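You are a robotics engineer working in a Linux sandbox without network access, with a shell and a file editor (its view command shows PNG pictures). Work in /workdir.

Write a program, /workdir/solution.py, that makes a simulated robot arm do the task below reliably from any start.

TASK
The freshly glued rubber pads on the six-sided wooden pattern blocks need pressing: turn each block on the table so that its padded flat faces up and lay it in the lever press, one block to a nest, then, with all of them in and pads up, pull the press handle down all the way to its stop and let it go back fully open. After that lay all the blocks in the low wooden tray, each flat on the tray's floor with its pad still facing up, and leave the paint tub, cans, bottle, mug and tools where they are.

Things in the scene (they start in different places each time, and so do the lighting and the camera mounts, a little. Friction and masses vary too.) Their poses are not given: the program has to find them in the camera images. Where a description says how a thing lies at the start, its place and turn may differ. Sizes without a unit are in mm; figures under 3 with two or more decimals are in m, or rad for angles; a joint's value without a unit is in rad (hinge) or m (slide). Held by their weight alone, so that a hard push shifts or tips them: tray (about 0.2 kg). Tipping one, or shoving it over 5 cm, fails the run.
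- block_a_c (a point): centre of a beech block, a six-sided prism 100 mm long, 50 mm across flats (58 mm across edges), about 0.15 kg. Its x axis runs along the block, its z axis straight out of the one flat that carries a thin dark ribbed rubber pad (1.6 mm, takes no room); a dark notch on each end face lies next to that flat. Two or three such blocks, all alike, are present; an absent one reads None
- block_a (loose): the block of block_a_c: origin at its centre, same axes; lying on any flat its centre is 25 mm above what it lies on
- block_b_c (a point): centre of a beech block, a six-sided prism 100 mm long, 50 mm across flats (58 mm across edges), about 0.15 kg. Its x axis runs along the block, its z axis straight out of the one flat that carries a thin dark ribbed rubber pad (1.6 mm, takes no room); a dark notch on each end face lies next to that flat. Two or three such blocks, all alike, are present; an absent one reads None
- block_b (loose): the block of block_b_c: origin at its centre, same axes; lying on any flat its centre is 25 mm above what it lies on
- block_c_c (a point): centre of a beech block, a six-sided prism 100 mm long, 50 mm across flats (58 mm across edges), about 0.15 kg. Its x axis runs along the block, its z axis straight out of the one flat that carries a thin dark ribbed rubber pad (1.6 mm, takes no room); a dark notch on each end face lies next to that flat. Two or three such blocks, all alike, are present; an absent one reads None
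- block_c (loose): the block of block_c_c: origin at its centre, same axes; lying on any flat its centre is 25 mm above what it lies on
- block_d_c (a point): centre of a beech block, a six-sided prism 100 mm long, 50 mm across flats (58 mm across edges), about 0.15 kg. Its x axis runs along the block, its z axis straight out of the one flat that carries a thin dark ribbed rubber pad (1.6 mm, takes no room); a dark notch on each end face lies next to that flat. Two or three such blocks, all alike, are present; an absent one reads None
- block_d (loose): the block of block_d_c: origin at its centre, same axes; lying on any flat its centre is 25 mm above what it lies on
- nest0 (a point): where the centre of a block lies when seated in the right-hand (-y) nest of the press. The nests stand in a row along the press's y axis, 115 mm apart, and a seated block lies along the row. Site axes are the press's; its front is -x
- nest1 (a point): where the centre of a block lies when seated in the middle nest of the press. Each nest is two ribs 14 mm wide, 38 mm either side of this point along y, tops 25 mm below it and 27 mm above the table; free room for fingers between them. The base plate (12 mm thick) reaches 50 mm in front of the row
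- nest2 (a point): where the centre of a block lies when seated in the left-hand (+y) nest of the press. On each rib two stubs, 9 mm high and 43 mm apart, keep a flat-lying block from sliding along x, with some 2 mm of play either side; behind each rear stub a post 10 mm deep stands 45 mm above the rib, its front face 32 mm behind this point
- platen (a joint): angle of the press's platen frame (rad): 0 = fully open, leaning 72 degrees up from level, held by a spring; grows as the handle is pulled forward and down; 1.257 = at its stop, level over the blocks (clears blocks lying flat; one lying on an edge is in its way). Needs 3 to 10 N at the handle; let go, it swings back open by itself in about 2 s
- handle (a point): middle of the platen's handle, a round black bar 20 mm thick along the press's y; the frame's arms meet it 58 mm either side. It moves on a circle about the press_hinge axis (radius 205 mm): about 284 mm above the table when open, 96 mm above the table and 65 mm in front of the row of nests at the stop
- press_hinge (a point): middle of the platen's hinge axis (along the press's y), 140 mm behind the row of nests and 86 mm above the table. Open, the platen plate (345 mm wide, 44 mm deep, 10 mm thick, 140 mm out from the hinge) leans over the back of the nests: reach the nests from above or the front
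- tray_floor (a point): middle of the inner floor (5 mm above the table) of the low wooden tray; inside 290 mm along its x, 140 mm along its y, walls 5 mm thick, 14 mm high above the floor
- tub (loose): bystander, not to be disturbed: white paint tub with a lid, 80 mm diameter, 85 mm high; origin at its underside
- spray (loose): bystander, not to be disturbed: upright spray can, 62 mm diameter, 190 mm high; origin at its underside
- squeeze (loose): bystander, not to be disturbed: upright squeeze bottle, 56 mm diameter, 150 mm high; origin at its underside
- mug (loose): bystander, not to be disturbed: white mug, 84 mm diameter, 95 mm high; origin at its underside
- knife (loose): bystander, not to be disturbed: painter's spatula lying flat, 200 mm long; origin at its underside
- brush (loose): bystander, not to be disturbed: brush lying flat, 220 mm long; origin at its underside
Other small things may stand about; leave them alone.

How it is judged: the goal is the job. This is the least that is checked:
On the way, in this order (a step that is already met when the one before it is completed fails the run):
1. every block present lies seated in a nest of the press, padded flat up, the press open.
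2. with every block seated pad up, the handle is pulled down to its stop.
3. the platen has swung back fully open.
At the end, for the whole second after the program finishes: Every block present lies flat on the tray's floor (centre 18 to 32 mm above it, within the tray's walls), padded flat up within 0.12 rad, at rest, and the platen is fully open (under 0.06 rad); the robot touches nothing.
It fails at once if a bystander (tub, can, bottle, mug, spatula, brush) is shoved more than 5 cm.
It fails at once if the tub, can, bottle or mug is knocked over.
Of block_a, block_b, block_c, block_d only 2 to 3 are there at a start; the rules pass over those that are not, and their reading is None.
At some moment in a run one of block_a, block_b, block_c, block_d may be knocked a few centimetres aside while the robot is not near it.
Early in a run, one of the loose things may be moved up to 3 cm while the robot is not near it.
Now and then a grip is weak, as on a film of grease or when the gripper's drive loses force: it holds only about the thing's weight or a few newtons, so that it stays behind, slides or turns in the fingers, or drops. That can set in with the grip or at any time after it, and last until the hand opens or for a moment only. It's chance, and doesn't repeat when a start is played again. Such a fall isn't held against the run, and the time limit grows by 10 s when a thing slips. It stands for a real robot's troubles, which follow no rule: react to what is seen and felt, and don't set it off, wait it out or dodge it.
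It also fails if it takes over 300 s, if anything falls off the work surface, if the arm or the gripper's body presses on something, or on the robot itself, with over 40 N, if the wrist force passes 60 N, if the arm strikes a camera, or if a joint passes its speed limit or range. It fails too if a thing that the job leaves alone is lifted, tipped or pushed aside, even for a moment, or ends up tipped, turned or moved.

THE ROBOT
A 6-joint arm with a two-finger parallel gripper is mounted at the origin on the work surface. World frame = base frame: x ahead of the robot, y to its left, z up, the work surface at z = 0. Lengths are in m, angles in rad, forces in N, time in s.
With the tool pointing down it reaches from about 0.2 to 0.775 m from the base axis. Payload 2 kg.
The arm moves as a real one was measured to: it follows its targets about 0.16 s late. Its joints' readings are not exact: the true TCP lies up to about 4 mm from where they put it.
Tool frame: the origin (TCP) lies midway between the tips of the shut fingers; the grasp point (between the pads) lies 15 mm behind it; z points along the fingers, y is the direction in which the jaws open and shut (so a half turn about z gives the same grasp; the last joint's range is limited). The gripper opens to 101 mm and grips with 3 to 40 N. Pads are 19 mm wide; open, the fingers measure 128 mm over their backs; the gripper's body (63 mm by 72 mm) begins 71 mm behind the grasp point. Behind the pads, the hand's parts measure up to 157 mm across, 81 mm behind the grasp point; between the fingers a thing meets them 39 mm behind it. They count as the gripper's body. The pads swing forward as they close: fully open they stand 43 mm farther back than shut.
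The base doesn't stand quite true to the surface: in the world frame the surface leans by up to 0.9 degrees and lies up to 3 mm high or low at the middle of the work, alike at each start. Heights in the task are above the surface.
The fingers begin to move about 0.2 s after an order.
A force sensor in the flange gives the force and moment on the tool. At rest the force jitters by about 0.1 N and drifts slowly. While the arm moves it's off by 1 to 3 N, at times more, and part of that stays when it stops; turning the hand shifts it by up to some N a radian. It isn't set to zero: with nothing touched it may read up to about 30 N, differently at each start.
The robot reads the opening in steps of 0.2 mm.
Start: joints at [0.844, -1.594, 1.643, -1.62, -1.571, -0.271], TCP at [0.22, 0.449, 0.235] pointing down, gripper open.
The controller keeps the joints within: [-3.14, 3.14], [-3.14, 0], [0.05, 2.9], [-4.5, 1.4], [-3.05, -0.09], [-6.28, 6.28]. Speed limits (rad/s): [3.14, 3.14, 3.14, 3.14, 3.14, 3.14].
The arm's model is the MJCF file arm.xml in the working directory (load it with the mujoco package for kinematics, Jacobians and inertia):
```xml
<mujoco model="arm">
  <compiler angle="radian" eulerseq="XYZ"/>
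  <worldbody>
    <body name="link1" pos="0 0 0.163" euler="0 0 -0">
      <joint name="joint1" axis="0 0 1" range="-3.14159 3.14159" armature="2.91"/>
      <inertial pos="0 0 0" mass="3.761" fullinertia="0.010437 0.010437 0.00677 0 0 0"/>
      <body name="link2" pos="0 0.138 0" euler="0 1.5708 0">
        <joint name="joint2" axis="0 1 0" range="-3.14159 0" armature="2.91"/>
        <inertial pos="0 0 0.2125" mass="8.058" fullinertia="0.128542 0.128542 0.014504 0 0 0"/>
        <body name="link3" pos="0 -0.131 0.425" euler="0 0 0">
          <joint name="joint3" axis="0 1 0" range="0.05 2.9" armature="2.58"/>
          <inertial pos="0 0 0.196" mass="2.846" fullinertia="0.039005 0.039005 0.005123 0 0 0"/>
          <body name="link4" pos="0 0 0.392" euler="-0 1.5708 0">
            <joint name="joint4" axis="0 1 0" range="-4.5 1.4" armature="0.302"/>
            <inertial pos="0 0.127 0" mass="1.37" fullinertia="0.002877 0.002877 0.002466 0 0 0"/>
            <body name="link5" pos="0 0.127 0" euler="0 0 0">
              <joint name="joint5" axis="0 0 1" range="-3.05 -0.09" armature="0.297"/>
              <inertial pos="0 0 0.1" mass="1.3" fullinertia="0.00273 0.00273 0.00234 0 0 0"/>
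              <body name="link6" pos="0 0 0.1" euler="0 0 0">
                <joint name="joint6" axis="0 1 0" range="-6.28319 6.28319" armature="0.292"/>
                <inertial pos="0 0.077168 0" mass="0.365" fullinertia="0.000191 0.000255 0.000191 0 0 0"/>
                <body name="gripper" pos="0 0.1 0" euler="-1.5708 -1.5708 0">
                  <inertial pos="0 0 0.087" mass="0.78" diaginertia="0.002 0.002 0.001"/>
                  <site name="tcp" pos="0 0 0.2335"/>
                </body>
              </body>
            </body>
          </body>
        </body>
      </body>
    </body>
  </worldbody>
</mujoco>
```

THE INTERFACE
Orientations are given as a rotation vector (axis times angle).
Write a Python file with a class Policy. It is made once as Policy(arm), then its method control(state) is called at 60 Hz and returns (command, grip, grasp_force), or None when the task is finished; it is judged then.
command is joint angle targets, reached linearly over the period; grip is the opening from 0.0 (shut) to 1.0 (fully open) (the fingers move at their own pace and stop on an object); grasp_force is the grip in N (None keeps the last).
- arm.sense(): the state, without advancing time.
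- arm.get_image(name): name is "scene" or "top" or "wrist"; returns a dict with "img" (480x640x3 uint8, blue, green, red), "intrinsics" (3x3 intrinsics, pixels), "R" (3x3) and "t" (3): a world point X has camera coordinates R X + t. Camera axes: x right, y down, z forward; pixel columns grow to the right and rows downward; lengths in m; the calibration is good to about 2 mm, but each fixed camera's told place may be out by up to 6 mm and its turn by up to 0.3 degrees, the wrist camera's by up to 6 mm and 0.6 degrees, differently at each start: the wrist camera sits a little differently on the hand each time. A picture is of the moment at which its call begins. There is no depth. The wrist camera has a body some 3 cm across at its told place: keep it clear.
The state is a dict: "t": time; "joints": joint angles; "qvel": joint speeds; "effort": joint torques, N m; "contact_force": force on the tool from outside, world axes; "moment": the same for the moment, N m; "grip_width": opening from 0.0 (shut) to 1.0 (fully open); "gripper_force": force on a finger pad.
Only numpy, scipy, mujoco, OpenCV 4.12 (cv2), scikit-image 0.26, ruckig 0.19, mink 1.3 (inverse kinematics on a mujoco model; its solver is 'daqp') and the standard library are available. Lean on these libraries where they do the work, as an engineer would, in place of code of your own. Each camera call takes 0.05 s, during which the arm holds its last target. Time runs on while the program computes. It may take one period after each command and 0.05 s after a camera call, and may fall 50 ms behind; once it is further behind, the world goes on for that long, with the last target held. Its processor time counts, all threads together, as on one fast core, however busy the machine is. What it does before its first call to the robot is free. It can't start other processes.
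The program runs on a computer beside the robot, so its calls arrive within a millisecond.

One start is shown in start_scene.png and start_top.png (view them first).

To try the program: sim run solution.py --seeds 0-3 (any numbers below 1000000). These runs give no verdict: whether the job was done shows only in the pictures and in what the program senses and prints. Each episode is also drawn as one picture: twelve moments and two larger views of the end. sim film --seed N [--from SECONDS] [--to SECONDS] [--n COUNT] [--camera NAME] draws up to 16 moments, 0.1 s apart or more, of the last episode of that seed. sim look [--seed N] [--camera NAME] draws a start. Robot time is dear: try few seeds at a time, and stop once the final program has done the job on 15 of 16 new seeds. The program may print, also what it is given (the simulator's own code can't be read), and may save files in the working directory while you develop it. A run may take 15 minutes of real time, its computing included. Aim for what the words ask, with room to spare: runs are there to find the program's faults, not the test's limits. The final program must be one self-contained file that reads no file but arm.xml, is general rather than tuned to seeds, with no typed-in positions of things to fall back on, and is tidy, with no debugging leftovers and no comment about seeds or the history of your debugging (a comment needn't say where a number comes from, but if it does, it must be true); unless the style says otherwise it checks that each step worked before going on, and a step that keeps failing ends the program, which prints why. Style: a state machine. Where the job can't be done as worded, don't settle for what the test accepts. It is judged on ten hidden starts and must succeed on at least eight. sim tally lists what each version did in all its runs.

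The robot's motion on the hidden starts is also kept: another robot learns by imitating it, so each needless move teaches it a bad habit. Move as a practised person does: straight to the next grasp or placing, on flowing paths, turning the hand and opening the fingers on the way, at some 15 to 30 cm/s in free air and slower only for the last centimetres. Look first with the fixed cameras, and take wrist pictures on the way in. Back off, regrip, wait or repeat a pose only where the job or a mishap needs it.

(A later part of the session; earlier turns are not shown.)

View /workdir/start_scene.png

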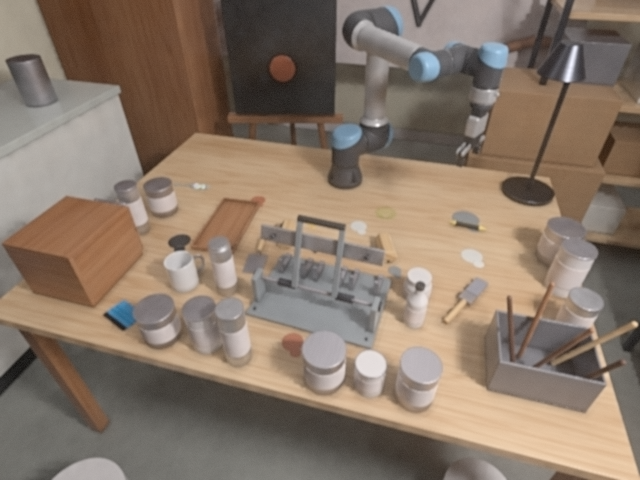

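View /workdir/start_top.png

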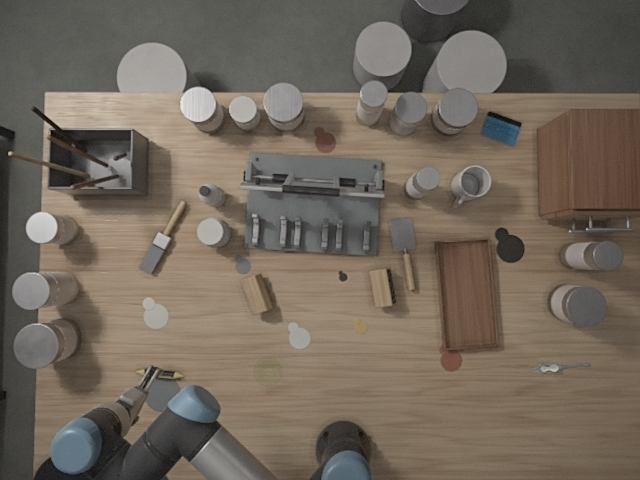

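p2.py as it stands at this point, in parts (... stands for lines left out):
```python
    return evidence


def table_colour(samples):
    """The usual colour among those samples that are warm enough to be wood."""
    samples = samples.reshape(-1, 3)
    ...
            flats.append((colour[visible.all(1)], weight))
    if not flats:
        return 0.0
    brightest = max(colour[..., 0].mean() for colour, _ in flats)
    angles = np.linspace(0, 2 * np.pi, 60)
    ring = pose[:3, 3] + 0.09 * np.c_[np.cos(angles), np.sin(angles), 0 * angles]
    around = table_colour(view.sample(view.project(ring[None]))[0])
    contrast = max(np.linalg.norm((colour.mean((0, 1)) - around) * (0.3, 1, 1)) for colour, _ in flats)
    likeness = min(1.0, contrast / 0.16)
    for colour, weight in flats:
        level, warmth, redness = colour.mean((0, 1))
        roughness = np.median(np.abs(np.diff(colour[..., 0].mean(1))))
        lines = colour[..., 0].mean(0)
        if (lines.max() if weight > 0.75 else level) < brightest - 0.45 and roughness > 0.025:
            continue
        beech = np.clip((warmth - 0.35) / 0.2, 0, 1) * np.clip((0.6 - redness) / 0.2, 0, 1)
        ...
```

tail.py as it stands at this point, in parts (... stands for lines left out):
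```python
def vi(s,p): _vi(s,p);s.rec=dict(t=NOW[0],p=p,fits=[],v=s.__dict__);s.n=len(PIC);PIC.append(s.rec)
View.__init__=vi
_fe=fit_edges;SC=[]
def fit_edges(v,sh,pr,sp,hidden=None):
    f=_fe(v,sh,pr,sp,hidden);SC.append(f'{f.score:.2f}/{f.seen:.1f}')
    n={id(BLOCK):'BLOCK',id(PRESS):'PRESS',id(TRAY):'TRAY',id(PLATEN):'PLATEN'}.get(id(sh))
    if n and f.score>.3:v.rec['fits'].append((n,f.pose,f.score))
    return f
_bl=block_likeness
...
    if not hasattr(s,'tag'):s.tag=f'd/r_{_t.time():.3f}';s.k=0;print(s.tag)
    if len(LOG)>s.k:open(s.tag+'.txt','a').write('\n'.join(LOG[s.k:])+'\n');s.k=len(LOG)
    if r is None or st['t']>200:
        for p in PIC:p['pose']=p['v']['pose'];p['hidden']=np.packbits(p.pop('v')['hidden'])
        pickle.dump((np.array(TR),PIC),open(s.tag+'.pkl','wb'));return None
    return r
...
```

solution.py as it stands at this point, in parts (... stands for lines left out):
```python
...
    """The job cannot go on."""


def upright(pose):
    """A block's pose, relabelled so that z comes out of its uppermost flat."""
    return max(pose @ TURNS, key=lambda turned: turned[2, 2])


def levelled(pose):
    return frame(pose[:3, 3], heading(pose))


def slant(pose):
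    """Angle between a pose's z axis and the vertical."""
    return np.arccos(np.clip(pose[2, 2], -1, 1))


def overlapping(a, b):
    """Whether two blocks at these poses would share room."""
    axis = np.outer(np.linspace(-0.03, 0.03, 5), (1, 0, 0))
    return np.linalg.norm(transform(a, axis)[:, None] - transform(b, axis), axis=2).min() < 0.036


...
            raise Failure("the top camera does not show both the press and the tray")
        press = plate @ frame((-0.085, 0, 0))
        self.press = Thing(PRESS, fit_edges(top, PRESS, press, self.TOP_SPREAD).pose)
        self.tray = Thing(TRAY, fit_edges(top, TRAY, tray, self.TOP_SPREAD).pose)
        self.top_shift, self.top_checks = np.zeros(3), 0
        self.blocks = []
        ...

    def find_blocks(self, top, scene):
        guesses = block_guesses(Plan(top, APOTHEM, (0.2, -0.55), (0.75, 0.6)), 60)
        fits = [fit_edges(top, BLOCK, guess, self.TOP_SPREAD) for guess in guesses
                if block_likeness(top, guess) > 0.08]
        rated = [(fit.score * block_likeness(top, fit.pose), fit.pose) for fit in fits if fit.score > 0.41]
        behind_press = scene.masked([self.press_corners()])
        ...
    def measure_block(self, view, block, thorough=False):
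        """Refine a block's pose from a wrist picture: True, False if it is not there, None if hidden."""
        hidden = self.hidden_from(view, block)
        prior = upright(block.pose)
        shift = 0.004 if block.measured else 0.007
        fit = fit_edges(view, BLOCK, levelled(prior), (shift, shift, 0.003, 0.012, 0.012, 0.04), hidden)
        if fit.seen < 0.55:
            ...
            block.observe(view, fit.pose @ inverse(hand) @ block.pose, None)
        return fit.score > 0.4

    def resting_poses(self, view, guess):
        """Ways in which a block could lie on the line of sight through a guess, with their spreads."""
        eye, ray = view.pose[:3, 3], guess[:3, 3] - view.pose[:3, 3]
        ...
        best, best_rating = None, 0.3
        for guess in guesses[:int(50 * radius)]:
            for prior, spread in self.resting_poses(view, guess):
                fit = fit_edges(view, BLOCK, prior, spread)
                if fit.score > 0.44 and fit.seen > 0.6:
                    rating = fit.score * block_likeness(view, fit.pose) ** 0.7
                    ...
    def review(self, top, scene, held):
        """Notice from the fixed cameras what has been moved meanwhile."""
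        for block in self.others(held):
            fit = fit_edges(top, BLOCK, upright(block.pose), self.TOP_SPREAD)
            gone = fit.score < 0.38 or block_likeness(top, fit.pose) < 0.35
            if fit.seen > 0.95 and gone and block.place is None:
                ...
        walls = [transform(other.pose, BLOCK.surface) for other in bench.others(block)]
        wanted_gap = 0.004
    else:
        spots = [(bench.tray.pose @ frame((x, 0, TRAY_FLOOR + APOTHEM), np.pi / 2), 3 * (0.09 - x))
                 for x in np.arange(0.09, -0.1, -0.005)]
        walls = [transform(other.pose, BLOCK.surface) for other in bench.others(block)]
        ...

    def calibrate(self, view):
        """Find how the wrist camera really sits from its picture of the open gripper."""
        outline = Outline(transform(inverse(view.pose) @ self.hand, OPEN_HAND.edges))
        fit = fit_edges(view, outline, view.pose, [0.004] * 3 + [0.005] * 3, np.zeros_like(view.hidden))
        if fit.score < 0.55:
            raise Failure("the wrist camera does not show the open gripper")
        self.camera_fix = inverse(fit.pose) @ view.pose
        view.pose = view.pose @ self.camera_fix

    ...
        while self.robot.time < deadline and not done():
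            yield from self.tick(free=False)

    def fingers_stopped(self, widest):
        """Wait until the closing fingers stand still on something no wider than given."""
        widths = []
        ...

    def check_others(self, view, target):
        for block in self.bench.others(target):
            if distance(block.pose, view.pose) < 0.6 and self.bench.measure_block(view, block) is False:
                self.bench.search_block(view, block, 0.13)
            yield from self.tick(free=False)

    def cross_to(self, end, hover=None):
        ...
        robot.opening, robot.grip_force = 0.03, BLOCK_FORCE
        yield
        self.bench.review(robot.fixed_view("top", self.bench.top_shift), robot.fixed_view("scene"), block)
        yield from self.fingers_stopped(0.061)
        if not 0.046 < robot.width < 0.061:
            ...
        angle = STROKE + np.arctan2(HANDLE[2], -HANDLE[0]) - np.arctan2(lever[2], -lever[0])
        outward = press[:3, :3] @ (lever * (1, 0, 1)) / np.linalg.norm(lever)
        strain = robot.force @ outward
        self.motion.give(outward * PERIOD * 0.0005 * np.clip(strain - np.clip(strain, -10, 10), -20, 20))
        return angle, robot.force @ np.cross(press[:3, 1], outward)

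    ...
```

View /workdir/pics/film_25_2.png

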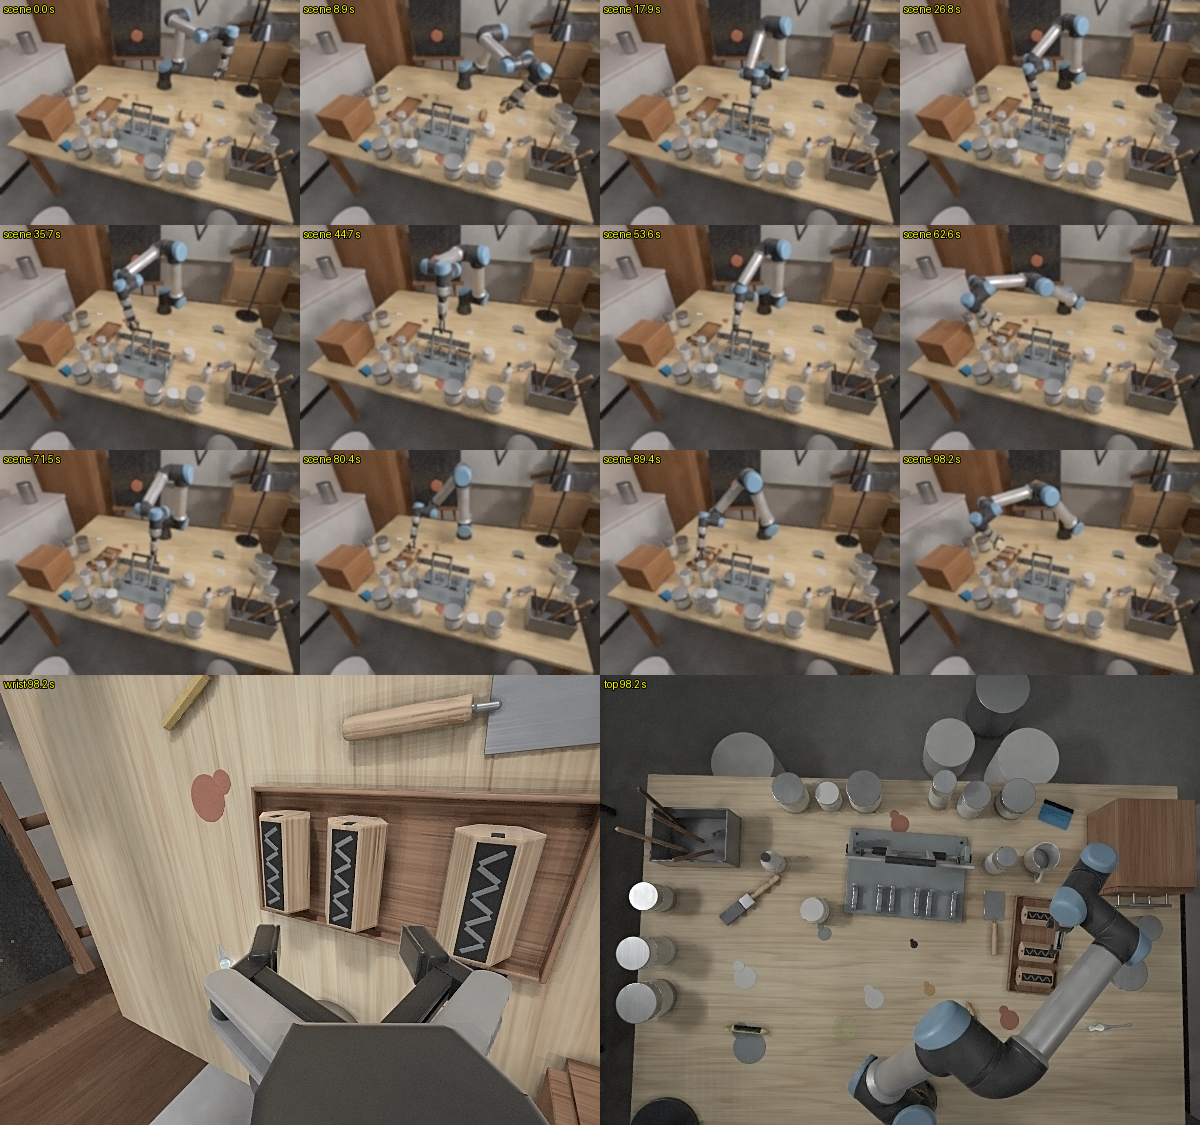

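```bash
cd /workdir; cat > t5.py <<'E'
from dbg import *
from z import zoom
rec,_=pickle.load(open('d/views.pkl','rb'))
class A:
    def sense(s):return s.r[1]
    def get_image(s,n):return s.r[2]
a=A();a.r=rec[4];R=Robot(a);R.calibrate(R.wrist_view());X=[]
for k,pose in((5,frame((.407,.243,.028),.015,0,FLAT)),(7,frame((.407,.243,.028),.015,0,FLAT)),(11,frame((.407,.243,.028),.015,0,FLAT))):
    a.r=rec[k];v=R.wrist_view();f=fit_edges(v,BLOCK,pose,(.003,.003,.003,.01,.01,.01));print(six(f.pose),f.score)
    for t in(0,5):
        g=np.array([[(x,y,25) for x in np.arange(-60,60,.15)] for y in np.arange(-22.5,22.5,.15)])*MM
        I=cv2.remap(a.r[2]['img'],v.project(transform(f.pose@TURNS[t],g)).astype('f4'),None,cv2.INTER_CUBIC)
        for x in range(-55,60,5):
            for y in(-14.43,-10,-5,0,5,10,14.43):cv2.circle(I,(round((x+60)/.15),round((y+22.5)/.15)),1+(x%50==0),(0,255,0),-1)
        X.append(I)
grid(X,2)
E
python3 t5.py
```

View /workdir/m.png

```text
[405.51 246.34  23.94   0.65  -0.16  59.45] 0.5759842154074636
[406.37 244.06  28.69   0.56  -0.38  59.12] 0.5797442046556995
[404.19 246.39  23.37   0.74  -0.12  59.46] 0.6275755901903763
```

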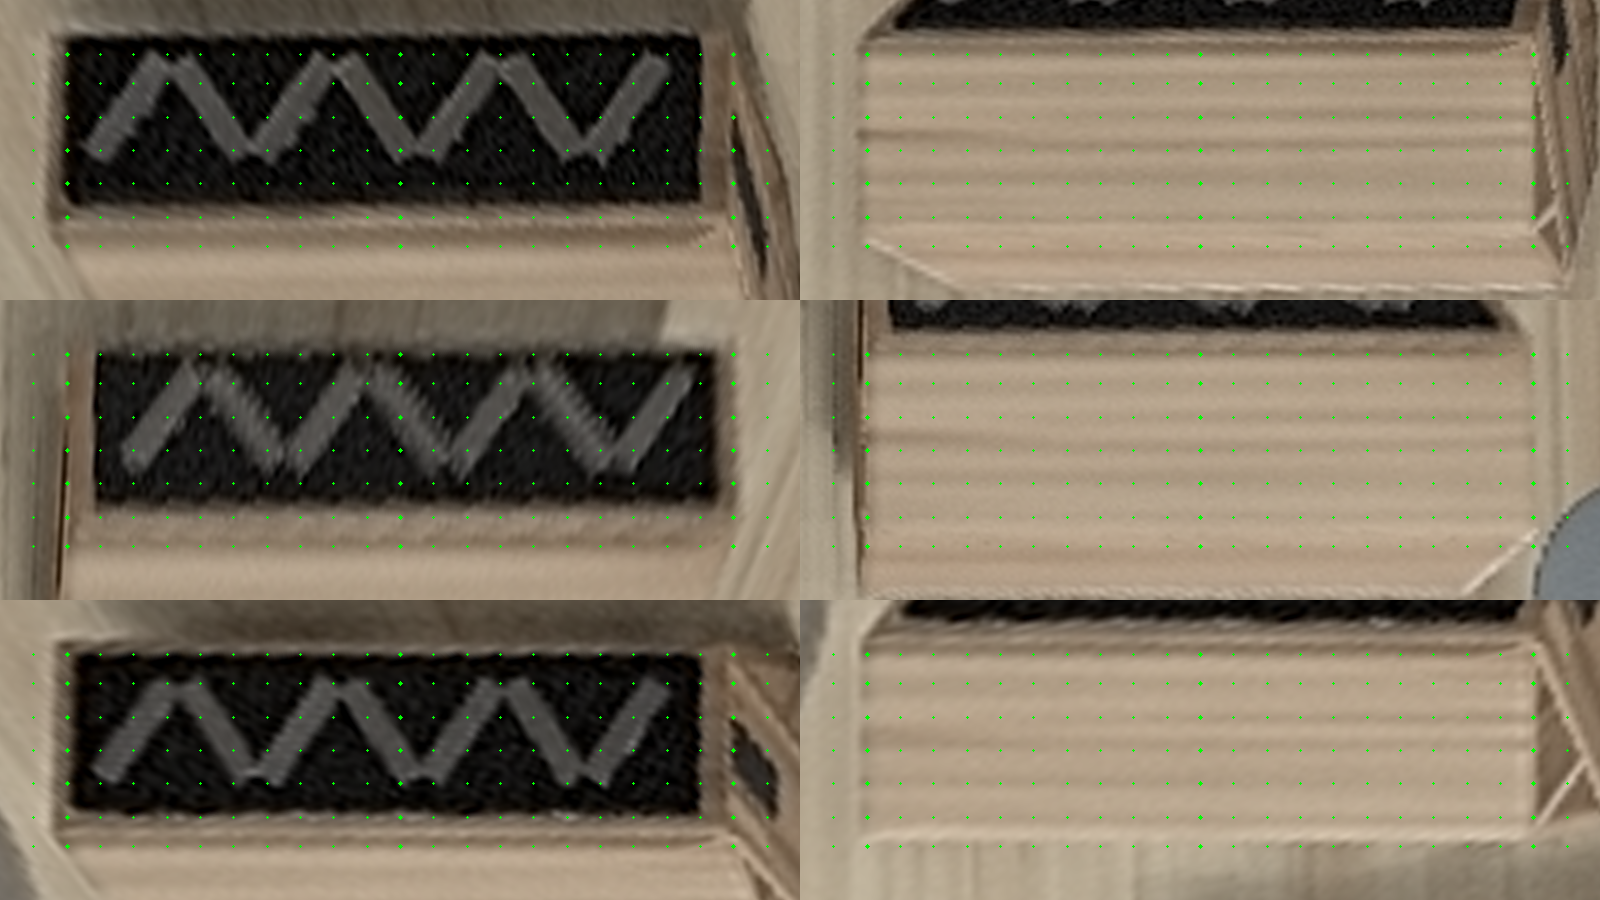

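```bash
cd /workdir; cat > ed.py <<'E'
class Ed:
    def __init__(s,f): s.f=f;s.s=open(f).read()
    def r(s,a,b):
        assert s.s.count(a)==1,(s.s.count(a),a); s.s=s.s.replace(a,b); s.w()
    def cut(s,a,b,n):
        assert s.s.count(a)==1,(s.s.count(a),a); i=s.s.index(a);j=s.s.index(b,i) if b else len(s.s); s.s=s.s[:i]+n+s.s[j:]; s.w()
    def w(s): open(s.f,'w').write(s.s)
E
python3 - <<'E'
from ed import Ed
e=Ed('p1.py')
e.r('''swept along a vector square to it."""''','''swept along a vector square to it.

    Of a dark prism only the outline shows.
    """''')
e.s=e.s.replace('smooth=','dark=').replace('self.smooth = base, sweep, smooth','self.dark = base, sweep, dark')
e.cut('class Shape:','def press_shape','''class Shape:
    """A rigid thing made of prisms, which hide one another if their faces' normals are given."""

    def __init__(self, parts, normals=()):
        self.edges = np.vstack([part.edges for part in parts])
        self.dark = np.concatenate([[part.dark] * len(part.edges) for part in parts])
        self.corners = np.vstack([part.corners for part in parts])
        self.surface = np.vstack([part.surface() for part in parts])
        self.slabs = [(normal, np.float32([((part.corners @ normal).min() + 1e-4,
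                                            (part.corners @ normal).max() - 1e-4) for part in parts]))
                      for normal in normals]

    def facing_edges(self, eye):
        """Ends of the edges that face the eye and, for a dark outline, the way out of the dark."""
        normals = self.edges[:, 2:]
        facing = np.einsum("efk,ek->ef", normals, eye - self.edges[:, 0]) > 0
        keep = facing.any(1) & ~(self.dark & facing.all(1))
        return self.edges[keep, :2], (normals.sum(1) * self.dark[:, None])[keep]

    def hides(self, points, eye):
        enter, leave = np.zeros((1, len(points)), np.float32), float(bool(self.slabs))
        for normal, bounds in self.slabs:
            start = np.float32(points @ normal)
            low, high = (bounds.T[..., None] - start) / (float(eye @ normal) - start + 1e-9)
            enter = np.maximum(enter, np.minimum(low, high))
            leave = np.minimum(leave, np.maximum(low, high))
        return (enter < leave).any(0)


class Outline:
    """Edges that are always in view."""

    def __init__(self, edges):
        self.edges = edges

    def facing_edges(self, eye):
        return self.edges, np.zeros((len(self.edges), 3))

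    def hides(self, points, eye):
        return np.zeros(len(points), bool)


def block_shape(padded):
    angles = LEAN + FLAT * np.arange(6)
    radius = APOTHEM / np.cos(LEAN)
    polygon = np.c_[np.full(6, -HALF_LENGTH), radius * np.sin(angles), radius * np.cos(angles)]
    body = Prism(polygon, (2 * HALF_LENGTH, 0, 0))
    if not padded:
        return Shape([body])
    pad = box((-47, 47), (-11.5, 11.5), (25, 26.6), dark=True)
    return Shape([body, pad], [np.eye(3)[0], *TURNS[:3, :3, 2]])


''')
e.r('def box(x, y, z):','def box(x, y, z, dark=False):');e.r('(0, (y[1] - y[0]) * MM, 0))','(0, (y[1] - y[0]) * MM, 0), dark)')
e.s=e.s.replace('boxes=True','np.eye(3)')
e.cut('BLOCK, PRESS, PLATEN, TRAY =','\n\ndef setback','''TURNS = np.array([frame(roll=k * FLAT) for k in range(6)])
BLOCK, PADDED_BLOCK = block_shape(padded=False), block_shape(padded=True)
PRESS, PLATEN, TRAY, OPEN_HAND = press_shape(), platen_shape(), tray_shape(), open_hand_outline()
''')
e.r('their middles and half spans, own frame."""','middles, half spans and ways out of the dark."""')
e.r('edges = shape.facing_edges(eye)','edges, outward = shape.facing_edges(eye)')
e.r('span[keep] / 2','span[keep] / 2, outward[owner[keep]]')
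e.cut('def colour_steps','    place = offsets','''def colour_steps(profiles, visible, offsets, brighter):
    """Places and strengths (0..1) of the strongest colour steps along each profile.

    Where brighter is +1 or -1, only a large step to brightness on that side counts.
    """
    slopes = ndimage.gaussian_filter1d(profiles, 1.0, axis=1, order=1)
    lighter = np.exp((profiles[..., 0] - profiles[..., 0].max(1, keepdims=True)) / 2)
    rising = ndimage.gaussian_filter1d(lighter, 1.0, axis=1, order=1) * brighter[:, None]
    slope = np.where(brighter[:, None] != 0, (rising.clip(0) / 0.055) ** 2,
                     np.linalg.norm(slopes, axis=2) / 0.04)
    before, here, after = slope[:, :-2], slope[:, 1:-1], slope[:, 2:]
    peak = (here >= before) & (here > after) & visible[:, :-2] & visible[:, 2:]
    strength = np.where(peak, here ** 1.5 / (here ** 1.5 + 1), 0)
''')
e.r('spread, hidden=None):','spread, hidden=None, axes=None):')
e.r("""along and about its own axes.  Reweighted
    least squares runs from many starts at once, so wood grain and shadows do not trap it.
    \"\"\"
""","""along and about the axes of a frame, by default
    its own.  Reweighted least squares runs from many starts at once, so that wood grain and
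    shadows do not trap it.
    \"\"\"
    axes = prior if axes is None else axes
    within = inverse(axes) @ prior

    def posed(state):
        return nudged(axes, state * spread) @ within

""")
e.r("        pose = nudged(prior, state * spread)\n        middles, halves =","        pose = posed(state)\n        middles, halves, outward =")
e.r("middles, halves, pixels = middles[keep], halves[keep], pixels[keep]","middles, halves, outward, pixels = middles[keep], halves[keep], outward[keep], pixels[keep]")
e.r("transform(nudged(pose, step), middles)) for step in np.diag(spread) / 100]","transform(posed(state + step), middles)) for step in np.eye(6) / 100]")
e.r("        moved = [view","        brighter = np.sign(np.sum((view.project(transform(pose, middles + MM * outward)) - pixels)\n                                  * across, axis=1).round(6))\n        moved = [view")
e.r("strips[-2][1], offsets)","strips[-2][1], offsets, brighter)")
e.r("Fit(nudged(prior, state * spread),","Fit(posed(state),")
e.r("((-32, -36, -240), (32, 36, -86)), ","((-32, -36, -380), (32, 36, -86)), ")
e=Ed('p2.py')
e.r("    brightest = max(colour[..., 0].mean() for colour, _ in flats)\n","")
e.r("    likeness = min(1.0, contrast / 0.16)\n","    brightest = max(around[0], *(colour[..., 0].mean() for colour, _ in flats))\n    likeness = min(1.0, contrast / 0.16)\n")
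e.r("lines = colour[..., 0].mean(0)","lines = np.sort(colour[..., 0], axis=0)[len(colour) // 3]")
e.r("else level) < brightest - 0.45 and roughness > 0.025","else lines.mean()) < brightest - 0.5 and roughness > 0.025")
e.r("level, warmth, redness =","_, warmth, redness =")
e.r("def table_colour",'''def upright(pose):
    """A block's pose, relabelled so that z comes out of its uppermost flat."""
    return max(pose @ TURNS, key=lambda turned: turned[2, 2])


def fit_block(view, prior, spread, hidden=None, pad_known=False):
    """Fit a block, with its pad if that is known to be at the prior's z or shows in the picture."""
    axes = upright(prior)
    if not pad_known:
        fit = fit_edges(view, BLOCK, prior, spread, hidden, axes)
        evidence = pad_evidence(view, fit.pose, hidden)
        if fit.score < 0.35 or evidence.max() < 0.5:
            return fit
        prior = prior @ TURNS[evidence.argmax()]
    return fit_edges(view, PADDED_BLOCK, prior, spread, hidden, axes)


def table_colour''')
e=Ed('p3.py')
e.cut('def upright','def slant','''def levelled(pose):
    """A block's pose with its uppermost flat made level."""
    return frame(pose[:3, 3], heading(pose)) @ inverse(upright(pose)) @ pose


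''')
e.r("fit_edges(top, BLOCK, guess, self.TOP_SPREAD) for guess in guesses\n                if","fit_block(top, guess, self.TOP_SPREAD) for guess in guesses if")
e.r("self.tray = Thing(TRAY, fit_edges(top, TRAY, tray, self.TOP_SPREAD).pose)","self.tray = Thing(TRAY, fit_edges(top, TRAY, tray, self.TOP_SPREAD).pose)")
e.cut("        prior = upright(block.pose)\n","    def resting_poses",'''        across, up = (0.003, 0.0015) if block.measured else (0.007, 0.003)
        fit = fit_block(view, levelled(block.pose), (across, across, up, 0.006, 0.006, 0.04),
                        hidden, block.pad_known)
        if fit.seen < 0.5:
            return None
        if thorough or fit.score < 0.45 or slant(upright(block.pose)) > 0.05:
            askew = fit_block(view, block.pose, (0.005, 0.005, 0.005, 0.12, 0.08, 0.06), hidden, block.pad_known)
            if askew.score > fit.score + 0.07:
                fit = askew
        if fit.score < 0.42 or fit.score < 0.6 and block_likeness(view, fit.pose, hidden) < 0.35:
            return False
        self.note_measured(block, fit.pose)
        moved = distance(fit.pose, block.pose) > 0.008
        block.observe(view, fit.pose, hidden)
        if thorough or moved or block.place is None:
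            block.place = self.place_of(block)
        return True

    def check_block(self, view, block):
        """See in passing whether a block is still where it was, and find it again if not."""
        if distance(block.pose, view.pose) > 0.6:
            return
        fit = fit_block(view, block.pose, (0.003, 0.003, 0.002, 0.01, 0.01, 0.02),
                        self.hidden_from(view, block), block.pad_known)
        settled = block.measured and block.pad_known
        if fit.seen < 0.7 or settled and fit.score > 0.47 and distance(fit.pose, block.pose) < 0.008:
            return
        if self.measure_block(view, block) is False and not self.search_block(view, block, 0.13):
            block.place = None

    def measure_held(self, view, block, hand):
        """Refine a held block's pose: it can only slide and turn between the pads."""
        fits = [fit_edges(view, PADDED_BLOCK, block.pose, (0.003, 0.0005, 0.001, 0.005, 0.02, 0.005), axes=hand)]
        if fits[0].score < 0.52:
            fits += [fit_edges(view, PADDED_BLOCK, hand @ frame(pitch=pitch) @ inverse(hand) @ block.pose,
                               (0.006, 0.001, 0.006, 0.03, 0.12, 0.02), axes=hand)
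                     for pitch in (-0.6, -0.3, 0, 0.3, 0.6)]
        fit = max(fits, key=lambda each: each.score + 0.07 * (each is fits[0]))
        if fit.score > 0.4:
            block.observe(view, fit.pose, None)
        return fit.score > 0.4

''')
e.r("fit = fit_edges(view, BLOCK, prior, spread)","fit = fit_block(view, prior, spread)")
e.r("fit = fit_edges(top, BLOCK, upright(block.pose), self.TOP_SPREAD)","fit = fit_block(top, block.pose, self.TOP_SPREAD, None, block.pad_known)")
e.r("""            if distance(block.pose, view.pose) < 0.6 and self.bench.measure_block(view, block) is False:
                self.bench.search_block(view, block, 0.13)
""","            self.bench.check_block(view, block)\n")
e.r("""        outline = Outline(transform(inverse(view.pose) @ self.hand, OPEN_HAND.edges))
        fit = fit_edges(view, outline, view.pose, [0.004] * 3 + [0.005] * 3, np.zeros_like(view.hidden))""","""        fit = fit_edges(view, OPEN_HAND, self.hand, [0.004] * 3 + [0.005] * 3,
                        np.zeros_like(view.hidden), axes=view.pose)""")
e.r("self.camera_fix = inverse(fit.pose) @ view.pose","self.camera_fix = inverse(view.pose) @ self.hand @ inverse(fit.pose) @ view.pose")
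e.r("        spots = [(bench.tray.pose @ frame(","        tray = frame(bench.tray.pose[:3, 3], heading(bench.tray.pose))\n        spots = [(tray @ frame(")
e.cut("    def fingers_stopped","    def look",'''    def close_fingers(self, widest):
        """Give way to the closing fingers until they stand still on something no wider than given."""
        robot, widths = self.robot, []
        deadline = robot.time + 1.5
        while robot.time < deadline and (len(widths) < 5 or robot.width > widest or np.ptp(widths[-5:]) > 0.0005):
            widths.append(robot.width)
            self.motion.give(GIVE * PERIOD * (robot.force - robot.force.clip(-4, 4)).clip(-20, 20))
            yield

''')
e.s=e.s.replace('fingers_stopped','close_fingers').replace("PERIOD * 0.0005 *","GIVE * PERIOD *");e.w()
Ed('p1.py').r("TRAVEL_HEIGHT = 0.125\n","GIVE = 0.0005                      # m/s by which the hand yields to a newton of strain\nTRAVEL_HEIGHT = 0.125\n")
e=Ed('tail.py')
e.r("id(BLOCK):'BLOCK',","id(BLOCK):'BLOCK',id(PADDED_BLOCK):'PADDED_BLOCK',")
e.r("hidden=None):\n    f=_fe(v,sh,pr,sp,hidden)","hidden=None,axes=None):\n    f=_fe(v,sh,pr,sp,hidden,axes)")
e.r("append((n,f.pose,f.score))","append((n,f.pose,f.score,pr,sp,axes))")
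e.r("p['hidden']=np.packbits(p.pop('v')['hidden'])","p['hidden']=np.packbits(p.pop('v')['hidden']);p['p']['img']=cv2.imencode('.jpg',p['p']['img'],[1,99 if len(PIC)<130 else 92,cv2.IMWRITE_JPEG_SAMPLING_FACTOR,cv2.IMWRITE_JPEG_SAMPLING_FACTOR_444])[1]")
e=Ed('dbg.py');e.r("m,h=edge","m,h,_=edge")
e.s+='''
def load(s):
    TR,P=pickle.load(open(f'd/run{s}.pkl','rb'));return TR,P
def view(p):
    q=dict(p['p']);q['img']=cv2.imdecode(q['img'],1);v=View(q);v.pose=p['pose'];v.hidden=np.unpackbits(p['hidden']).reshape(480,640);v.img=q['img'];return v
''';e.w()
E
cat > show.py <<'E'
from dbg import *
import sys
TR,P=load(sys.argv[1]);X=[];ks=sys.argv[2:];f=1.5 if len(ks)<=4 else 1
for k in ks:
    p=P[int(k)];v=view(p);I=v.img.copy();cv2.drawContours(I,cv2.findContours(v.hidden,1,1)[0],-1,(255,0,0),1);I=cv2.resize(I,None,fx=f,fy=f,interpolation=2);K=[]
    for n,pose,sc,*_ in sorted(p['fits'],key=lambda a:-a[2]):
        if all(distance(pose,q)>.04 or (n[-5:]!=m[-5:]) for m,q in K):K.append((n,pose));draw(I,v,globals()[n],pose,f,(0,255,0) if sc>.45 else (0,0,255))
    cv2.putText(I,f"#{k} {p['t']:.1f}",(5,20),0,.6,(0,255,255),2);X.append(I)
grid(X,2 if len(ks)<=4 else 3)
E
sed -i 's/fit_edges(v,BLOCK,pose,(.003,.003,.003,.01,.01,.01))/fit_block(v,pose,(.003,.003,.003,.01,.01,.01))/' t5.py; python3 t5.py
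time sh go.sh 2; cut -c1-190 d/run2.txt
```

```text
[406.59 244.51  27.59   0.55  -0.12  60.18] 0.56688925196112
[406.34 243.58  28.61   0.77  -0.39  60.56] 0.550591983837631
[405.35 243.98  25.75   0.55  -0.06  60.14] 0.5347314009165333
seed 2: stopped at 64.38 s: the force at the wrist passed 60 N (64.38 s, 0.84 s of it while the program computed)
  peaks : {'wrist_N': 60.21, 'joint_speed': 0.58}
    64.3 s: the hand met something
seed 2 drawn, picture: /workdir/pics/film_26_2.png
1 run

  0.00     e_block #2 0 True ['0.46/0.9', 'L0.94'] [410.  242.2  26.9   0.8  -0.   60.1] d [-1.9 -3.   2. ] -1.50 None 8ms
  0.88     e_block #2 1 True ['0.52/1.0', '0.53/1.0', 'L0.97'] [429.7 356.4  27.4 174.4   0.1 120.2] d [-1.6 -0.5  2.4] -1.17 None 12ms
  0.92 REACH 1 hand [220.1 449.  244.3  63.9  -0.   -0. ] F [-0.1 -0.6 -0.2] w101.0 sq0 to [429.7 356.4  27.4  -5.6  -0.1 -30.2] 78.00 1.30 None
  1.78     e_block #3 1 True ['0.54/1.0', 'L0.93'] [428.1 355.6  28.4 173.8  -0.  120. ] d [-1.6 -0.8  1. ] -1.17 None 8ms
  2.43     e_block #4 1 True ['0.66/1.0'] [427.1 357.1  30.6 174.4  -0.1 119.8] d [-1.1  1.5  2.3] -2.00 None 4ms
  2.83 GRASP 1 hand [427.3 358.   34.2  -5.8   0.1 -29.9] F [-0.6  0.2 -0.2] w78.1 sq0
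  3.35 CARRY 1 hand [427.1 357.3  30.9  -5.6   0.1 -29.8] F [-0.2  0.5  2.9] w49.5 sq26
  3.35 SET_DOWN 1 hand [427.1 357.3  30.9  -5.6   0.1 -29.8] F [-0.2  0.5  2.9] w49.5 sq26 to [427.1 357.   30.9  -5.6  -0.   30. ] 78.00 1.04 None
  5.28 RELEASE 1 hand [426.9 356.2  29.6  -5.6   0.   30. ] F [-8.8 -9.3 18.8] w49.5 sq27
  5.63     e_block #7 1 True ['0.76/0.6', '0.79/0.6'] [427.  355.   30.6 174.4   0.1  59.8] d [ 0.2 -1.4  1.2] -2.00 None 12ms
  5.72 SWING 1 hand [426.9 356.2  29.6  -5.6   0.   30. ] F [-0.4  0.1  2.1] w77.3 sq0 to [427.  355.   30.6  -5.6  -0.1 -29.8] 78.00 0.00 None
  6.85     e_block #8 1 True ['0.65/0.6'] [427.4 354.   30.7 174.   -0.2  59.9] d [ 0.3 -1.   0.1] -2.00 None 4ms
  7.25 GRASP 1 hand [427.3 354.3  30.4  -5.9   0.2 -28.8] F [-0.7  0.1 -0.3] w78.1 sq0
  7.77 CARRY 1 hand [427.5 354.2  30.9  -6.    0.2 -29.9] F [-0.3  1.   1.9] w49.5 sq26
  9.30     re_held #11 1 True ['0.59/0.5'] [510.7 264.7 169.8 127.4   0.6  28.1] d [-0.5 -0.3  0.7] -2.00 None 4ms
  9.30     fixture #11 F False ['0.44/0.1'] [608.   31.5   0.2  -3.6  -0.   -0. ] d [0. 0. 0.] 8ms
 10.08     re_held #12 1 True ['0.63/0.5'] [592.4 148.3 127.8  86.9  -0.1   0.2] d [-0.2 -0.   0.4] -2.00 None 8ms
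 10.08     fixture #12 F True ['0.46/0.3'] [604.6  33.4   1.5  -3.5  -0.3   0.8] d [-3.4  1.9  1.4] 12ms
 10.08 SET_DOWN 1 hand [593.3 148.1 127.3 -93.    0.2  29.7] F [ 0.2  0.3 -0.3] w49.5 sq25 to [612.2 147.3  54.5 -93.3   0.9  30.2] 78.00 0.87 nest
 10.68 RELEASE 1 hand [610.9 147.3  56.  -93.3   0.8  30.1] F [-1.5 -1.6  4.6] w49.5 sq26
 11.03     e_block #13 1 True ['0.76/0.6', '0.79/0.6'] [609.7 147.4  57.2  85.6   0.2  -0.1] d [-0.3 -0.1  0.6] -2.00 nest 12ms
 11.12 REACH 0 hand [610.9 147.3  56.  -93.3   0.8  30.1] F [-0.   0.1  2.4] w77.3 sq0 to [410.  242.2  26.9   0.8  -0.   30.1] 78.00 0.41 None
 12.95     e_block #15 0 True ['0.50/1.0', 'L0.98'] [405.2 244.5  27.    1.1  -0.   60.1] d [-4.7  2.3  0. ] -2.00 None 8ms
 13.60     e_block #16 0 True ['0.56/1.0', 'L0.98'] [406.  244.7  26.1   1.    0.   60.4] d [ 0.8  0.2 -0.9] -2.00 None 8ms
 14.00 GRASP 0 hand [405.8 243.5  30.    1.    0.1  30.3] F [-0.4 -0.4 -0.3] w78.1 sq0
 14.52 CARRY 0 hand [406.3 245.4  26.8   1.   -0.   30.5] F [-2.4  3.5  9. ] w49.5 sq23
 15.90     re_held #19 0 True ['0.45/0.5', '0.44/0.4', '0.43/0.4', '0.48/0.5', '0.38/0.5', '0.33/0.3'] [497.6 120.6 124.1  45.2  -0.9  29.1] d [ 0.3 -0.6  0.8] -2.00 None 32ms
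 15.90     fixture #19 F True ['0.40/0.6'] [606.4  32.2   2.2  -3.2  -0.4   0.4] d [ 1.8 -1.2  0.7] 16ms
 16.53     re_held #20 0 True ['0.60/0.5'] [584.8  36.9 110.9  85.4  -1.4   1. ] d [-0.3  0.4  0.2] -2.00 None 4ms
 16.53     fixture #20 F True ['0.46/0.3'] [604.8  32.5   4.   -3.2  -1.2   0.3] d [-1.7  0.3  1.8] 8ms
 16.53 SET_DOWN 0 hand [584.9  36.9 110.   85.   -0.6 -29.1] F [-0.5 -0.1  0.2] w49.5 sq25 to [603.8  32.3  55.   86.5   0.4 -31.2] 78.00 0.84 nest
 17.27 RELEASE 0 hand [603.   32.3  53.5  86.5   0.4 -31.2] F [-7.3  0.4 12.1] w49.5 sq27
 17.62     e_block #21 0 True ['0.60/0.6', '0.64/0.6'] [603.3  32.3  54.2  86.2  -0.1  -0.2] d [ 0.3  0.1 -0.2] -2.00 nest 11ms
 17.70 REACH 2 hand [603.   32.3  53.5  86.5   0.4 -31.2] F [-0.1  0.4  1.1] w77.3 sq0 to [452.9 -94.1  25.   10.4   0.   30. ] 78.00 1.33 None
 19.33     e_block #23 2 True ['0.54/0.8', '0.51/0.8', 'L0.98'] [ 450.5  -93.4   24.8    9.6   -0.1 -180. ] d [-2.4  0.7 -0.2] -1.50 None 12ms
 20.48     e_block #24 2 True ['0.61/1.0'] [450.2 -91.2  23.2  10.5  -0.2 179.8] d [-0.3  2.2 -1.6] -2.00 None 8ms
 20.88 GRASP 2 hand [450.4 -92.9  28.   10.3  -0.1  29.9] F [-0.2 -0.1 -0.1] w78.1 sq0
 21.40 CARRY 2 hand [450.3 -91.2  23.4  10.5  -0.2  29.8] F [-1.  -0.4  4.7] w49.5 sq24
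 21.40 SET_DOWN 2 hand [450.3 -91.2  23.4  10.5  -0.2  29.8] F [-1.  -0.4  4.7] w49.5 sq24 to [450.2 -91.1  23.3  10.5  -0.  -30. ] 78.00 2.00 None
 23.22 RELEASE 2 hand [449.9 -90.1  24.5  10.5   0.  -29.9] F [-4.9  8.3 15.9] w49.5 sq27
 23.57     e_block #27 2 True ['0.69/0.6', '0.69/0.6'] [450.6 -91.   24.3  10.8   0.1 120. ] d [ 0.7 -0.9 -0. ] -2.00 None 12ms
 23.65 SWING 2 hand [449.9 -90.1  24.5  10.5   0.  -29.9] F [0.3 0.2 2.6] w77.3 sq0 to [450.6 -91.   24.3  10.8   0.1  30. ] 78.00 1.00 None
 24.78     e_block #28 2 True ['0.60/0.7'] [450.5 -89.6  24.4  10.9   0.1 120.2] d [-0.   1.4  0.1] -2.00 None 8ms
 25.18 GRASP 2 hand [450.4 -90.   24.1  10.9   0.2  29.1] F [ 0.4  0.1 -0.4] w78.1 sq0
 25.70 CARRY 2 hand [450.5 -89.5  24.6  10.9   0.1  30.3] F [-1.7  1.1  4.7] w49.5 sq24
 25.70 SET_DOWN 2 hand [450.5 -89.5  24.6  10.9   0.1  30.3] F [-1.7  1.1  4.7] w49.5 sq24 to [450.6 -89.6  24.5  10.9  -0.  -30. ] 78.00 1.00 None
 27.52 RELEASE 2 hand [450.2 -88.5  25.8  10.9   0.  -29.9] F [-2.5  0.3  4.9] w49.5 sq26
 27.87     e_block #31 2 True ['0.70/0.6', '0.71/0.6'] [450.1 -89.3  25.3  10.9  -0.   60.2] d [-0.1 -0.7 -0.4] -2.00 None 12ms
 27.95 SWING 2 hand [450.2 -88.5  25.8  10.9   0.  -29.9] F [-0.2  0.1  2.8] w77.3 sq0 to [450.1 -89.3  25.3  10.9  -0.   30.2] 78.00 0.00 None
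 29.10     e_block #32 2 True ['0.61/0.7'] [449.3 -89.2  22.5  11.5   0.   60. ] d [-0.7  0.  -2.9] -2.00 None 8ms
 29.50 GRASP 2 hand [449.4 -89.4  22.8  11.3   0.   29.1] F [ 0.2  0.2 -0.1] w78.1 sq0
 30.03 CARRY 2 hand [449.3 -88.2  23.1  11.5  -0.   30.1] F [-2.1  6.7 10.2] w49.5 sq23
 31.42     re_held #35 2 True ['0.52/0.5', '0.37/0.5', '0.54/0.5', '0.53/0.5', '0.39/0.5', '0.27/0.5'] [518.2 -99.8 124.5  50.6  -0.8  28.4] d [0.3 0.2 0.8] -2.00 None 28ms
 31.42     fixture #35 F True ['0.45/0.2'] [604.   32.9   2.9  -3.2  -1.2   0.3] d [-0.8  0.4 -1.1] 8ms
 32.03     re_held #36 2 True ['0.65/0.5'] [575.6 -82.2 111.7  85.1  -0.6   0.3] d [-0.2  0.   0.3] -2.00 None 4ms
 32.03     fixture #36 F True ['0.52/0.3'] [604.1  32.8   2.2  -3.4  -1.4   0.3] d [ 0.1 -0.2 -0.7] 8ms
 32.03 SET_DOWN 2 hand [576.  -82.4 110.7  84.8  -0.3 -29.7] F [-0.5  0.7  0.4] w49.5 sq25 to [596.4 -82.5  52.5  86.3  -0.1 -31.4] 78.00 0.61 nest
 32.70 RELEASE 2 hand [595.4 -82.4  52.4  86.3  -0.1 -31.4] F [-9.3  1.4 13.9] w49.5 sq27
 33.05     e_block #37 2 True ['0.69/0.6', '0.71/0.6'] [595.6 -82.1  52.9  86.2  -0.1  -0.3] d [ 0.6  0.  -0.5] -2.00 nest 11ms
 33.13 REACH_HANDLE 2 hand [595.4 -82.4  52.4  86.3  -0.1 -31.4] F [-0.4 -0.3  2.4] w77.3 sq0
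 34.18     fixture #38 F True ['0.44/0.4'] [605.4  32.3   2.7  -3.4  -1.3   0.3] d [ 1.3 -0.5  0.4] 12ms
 34.27     e_block #38 2 True ['0.43/0.8', '0.55/0.8', 'L0.97'] [595.9 -83.8  52.   84.3   2.2   0.8] d [ 0.4 -1.7 -0.9] -2.00 nest 8ms
 34.78     platen #39 ['0.47/0.6'] [ 4.  -6.  -1.1]
 36.13 PULL  hand [688.8  20.  282.4  86.6  -0.3  -6.9] F [-10.5   0.2   4.2] w18.8 sq22
 40.23 LEAVE_HANDLE  hand [682.4  20.1 278.8  86.5  -0.3  -8.5] F [ 2.3  7.9 -0.6] w18.8 sq23
 40.88     platen #40 ['0.41/0.6'] [ 3.7 -0.1 -2.7]
 40.88 REACH 0 hand [686.2  18.5 285.8  86.4  -0.1  -8. ] F [ 0.4 -0.1 -0.3] w74.8 sq0 to [603.3  32.3  54.2  86.2  -0.1 -30.2] 78.00 0.14 None
 42.08     e_block #41 0 True ['0.60/1.0'] [603.6  30.7  53.5  86.5  -0.   -0.1] d [ 0.3 -1.6 -0.6] -2.00 nest 8ms
 42.65     e_block #42 0 True ['0.60/1.0', 'L0.98'] [603.6  32.8  53.3  86.1   0.3  -0.2] d [-0.   2.1 -0.2] -2.00 nest 8ms
 43.05 GRASP 0 hand [602.3  32.5  57.1  86.2   0.2 -30.2] F [0.3 0.2 0.1] w78.1 sq0
 43.57 CARRY 0 hand [603.7  32.8  53.5  86.1   0.3 -30.3] F [-1.1  0.2  2.2] w49.5 sq26
 45.35     re_held #45 0 True ['0.59/0.5'] [ 553.5 -249.6  125.7   85.7   -1.    -0. ] d [-0.3 -0.7  1. ] -2.00 None 4ms
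 45.35     fixture #45 F True ['0.70/0.2'] [ 478.1 -383.3   -5.8   -5.3   -0.1   -1.1] d [-0.2 -3.  -5.9] 8ms
 46.08     re_held #46 0 True ['0.62/0.5'] [ 546.6 -385.6   95.8   84.8    0.9   -0.2] d [-0.3  0.2  0.5] -2.00 None 8ms
 46.08     fixture #46 F True ['0.60/0.4'] [ 478.7 -380.    -8.    -5.1   -0.2   -2. ] d [ 0.6  3.3 -2.3] 4ms
 46.08 SET_DOWN 0 hand [ 547.3 -385.3   94.3   84.2    2.2  -30.1] F [0.1 0.5 0. ] w49.5 sq26 to [ 568.9 -386.5   20.8   84.3    3.3  -30.2] 78.00 0.05 tray
 46.57 RELEASE 0 hand [ 566.7 -386.5   26.8   84.3    3.1  -30.1] F [-1.4 -2.2  5.3] w49.5 sq26
 46.92     e_block #47 0 True ['0.64/0.6', '0.67/0.6'] [ 566.2 -386.8   26.4   85.8   -0.2    0. ] d [ 0.2  0.  -1.9] -2.00 tray 12ms
 47.00 REACH 2 hand [ 566.7 -386.5   26.8   84.3    3.1  -30.1] F [0.1 0.1 2. ] w77.3 sq0 to [595.9 -83.8  52.   84.3   2.2 -29.2] 78.00 0.14 None
 48.50     e_block #48 2 True ['0.68/0.6'] [595.3 -82.6  52.   86.4   0.   -0.2] d [-0.6  1.2  0. ] -2.00 nest 8ms
 49.07     e_block #49 2 True ['0.61/1.0'] [596.3 -82.4  51.2  86.2  -0.   -0.1] d [ 1.   0.2 -0.8] -2.00 nest 8ms
 49.47 GRASP 2 hand [594.8 -82.4  55.3  86.3  -0.1 -30. ] F [ 0.1 -0.4 -1. ] w78.1 sq0
 49.98 CARRY 2 hand [596.5 -82.5  51.4  86.3  -0.  -30.1] F [-0.5  0.1  2.4] w49.5 sq25
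 51.42     re_held #52 2 True ['0.54/0.5'] [ 504.6 -252.9  124.9   85.7   -0.4    0.1] d [-0.  -0.7  0.4] -2.00 None 4ms
 51.42     fixture #52 F True ['0.71/0.3'] [ 476.  -384.3   -7.1   -5.1   -0.2   -2.1] d [-2.7 -4.3  0.9] 8ms
 52.15     re_held #53 2 True ['0.57/0.5'] [ 460.6 -380.9   93.4   85.     0.1    0. ] d [-0.1  0.5  0.4] -2.00 None 4ms
 52.15     fixture #53 F True ['0.68/0.7'] [ 473.7 -379.2   -7.9   -5.    -0.4   -2. ] d [-2.3  5.1 -0.7] 11ms
 52.15 SET_DOWN 2 hand [ 460.7 -380.7   92.8   84.7    0.4  -30.1] F [ 0.4  0.2 -0.5] w49.5 sq25 to [ 478.7 -379.4   21.5   84.7    0.3  -30.3] 78.00 0.32 tray
 52.72 RELEASE 2 hand [ 477.4 -379.3   24.    84.7    0.2  -30.2] F [-8.8  3.9 17.4] w49.5 sq27
 53.07     e_block #54 2 True ['0.73/0.6', '0.74/0.6'] [ 476.5 -379.3   26.1   85.1   -0.1   -0.2] d [-0.8  0.3  1.5] -2.00 tray 12ms
 53.15 REACH 1 hand [ 477.4 -379.4   24.    84.7    0.2  -30.2] F [-0.3 -0.1  2.5] w77.3 sq0 to [609.7 147.4  57.2  85.6   0.2 -30.1] 78.00 0.14 None
 55.53     e_block #55 1 True ['0.72/0.7'] [609.7 148.1  57.   86.2  -0.   -0.1] d [-0.   0.8 -0.2] -2.00 nest 11ms
 56.07     e_block #56 1 True ['0.66/1.0'] [610.1 148.3  57.5  86.2  -0.4  -0.1] d [0.4 0.1 0.6] -2.00 nest 8ms
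 56.47 GRASP 1 hand [608.6 148.2  61.6  86.2  -0.3 -30.1] F [-0.3  0.5 -0.8] w78.1 sq0
 56.98 CARRY 1 hand [610.2 148.3  57.8  86.2  -0.4 -30.2] F [-0.5 -0.5  2.5] w49.5 sq26
 59.27     re_held #59 1 True ['0.55/0.5'] [ 418.7 -244.7  124.4   85.2   -0.1   -0. ] d [ 0.3 -0.2 -0.2] -2.00 None 8ms
 59.27     fixture #59 F True ['0.69/0.3'] [ 473.7 -383.2   -6.5   -4.9   -0.5   -1.9] d [-0.1 -4.   1.4] 4ms
 60.00     re_held #60 1 True ['0.61/0.5'] [ 374.  -373.5   92.9   85.2   -0.3   -0.1] d [ 0.2  0.1 -0.2] -2.00 None 8ms
 60.00     fixture #60 F True ['0.69/0.6'] [ 474.3 -379.1   -5.8   -5.    -0.6   -1.9] d [0.7 4.1 0.7] 4ms
 60.00 SET_DOWN 1 hand [ 373.4 -373.3   93.5   85.2   -0.1  -30. ] F [ 0.4  1.  -0.2] w49.5 sq25 to [ 393.9 -372.    24.5   84.9    0.1  -30. ] 78.00 0.57 tray
 60.63 RELEASE 1 hand [ 392.9 -371.9   25.2   84.9    0.1  -30. ] F [-9.   7.3 21. ] w49.5 sq27
 60.98     e_block #61 1 True ['0.71/0.6', '0.72/0.6'] [ 393.9 -372.5   24.9   85.1   -0.1   -0.2] d [ 0.4 -0.4  0.2] -2.00 tray 12ms
 61.07 FINISH 1 hand [ 392.9 -371.9   25.2   84.9    0.1  -30. ] F [-0.4  0.2  2.2] w77.3 sq0
 62.15     e_block #62 2 False ['0.34/1.0', '0.52/1.0', 'L0.03'] [ 476.5 -379.3   26.1   85.1   -0.1   -0.2] d [0. 0. 0.] -2.00 tray 12ms
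 62.15     h_block #62 2 True ['0.71/1.0', '0.62/1.0', 'L0.79', '0.71/1.0', '0.51/1.0', 'L0.92', '0.66/1.0', '0.59/1.0'] [ 438.  -354.4   39.6   83.8    2.5 -103.9] d [-38.5  24.9  13.5] -0.
 62.29 REACH 2 hand [ 355.6 -368.6  149.8   84.9    0.1  -30. ] F [ 0.2  0.1 -0.4] w78.1 sq0 to [ 438.  -354.4   39.6   83.8    2.5   46.1] 78.00 2.38 None
 62.76     e_block #63 2 True ['0.62/1.0', '0.52/1.0', '0.72/1.0', '0.65/1.0'] [ 444.6 -350.9   34.2   82.8    3.4   11.9] d [ 6.6  3.5 -5.4] -1.13 None 20ms
 64.09     e_block #64 2 True ['0.32/0.8', '0.46/0.9', 'L0.96'] [ 435.7 -352.9   43.1   85.8    0.    68.7] d [-8.9 -2.   8.9] -0.63 None 12ms
 64.34 !! the hand met something
 64.34 RECOVER 2 hand [ 451.2 -351.6   49.8   83.     3.3   41.7] F [35.   4.4 59.7] w69.3 sq32

real	2m16.522s
user	0m0.055s
sys	0m0.020s
```

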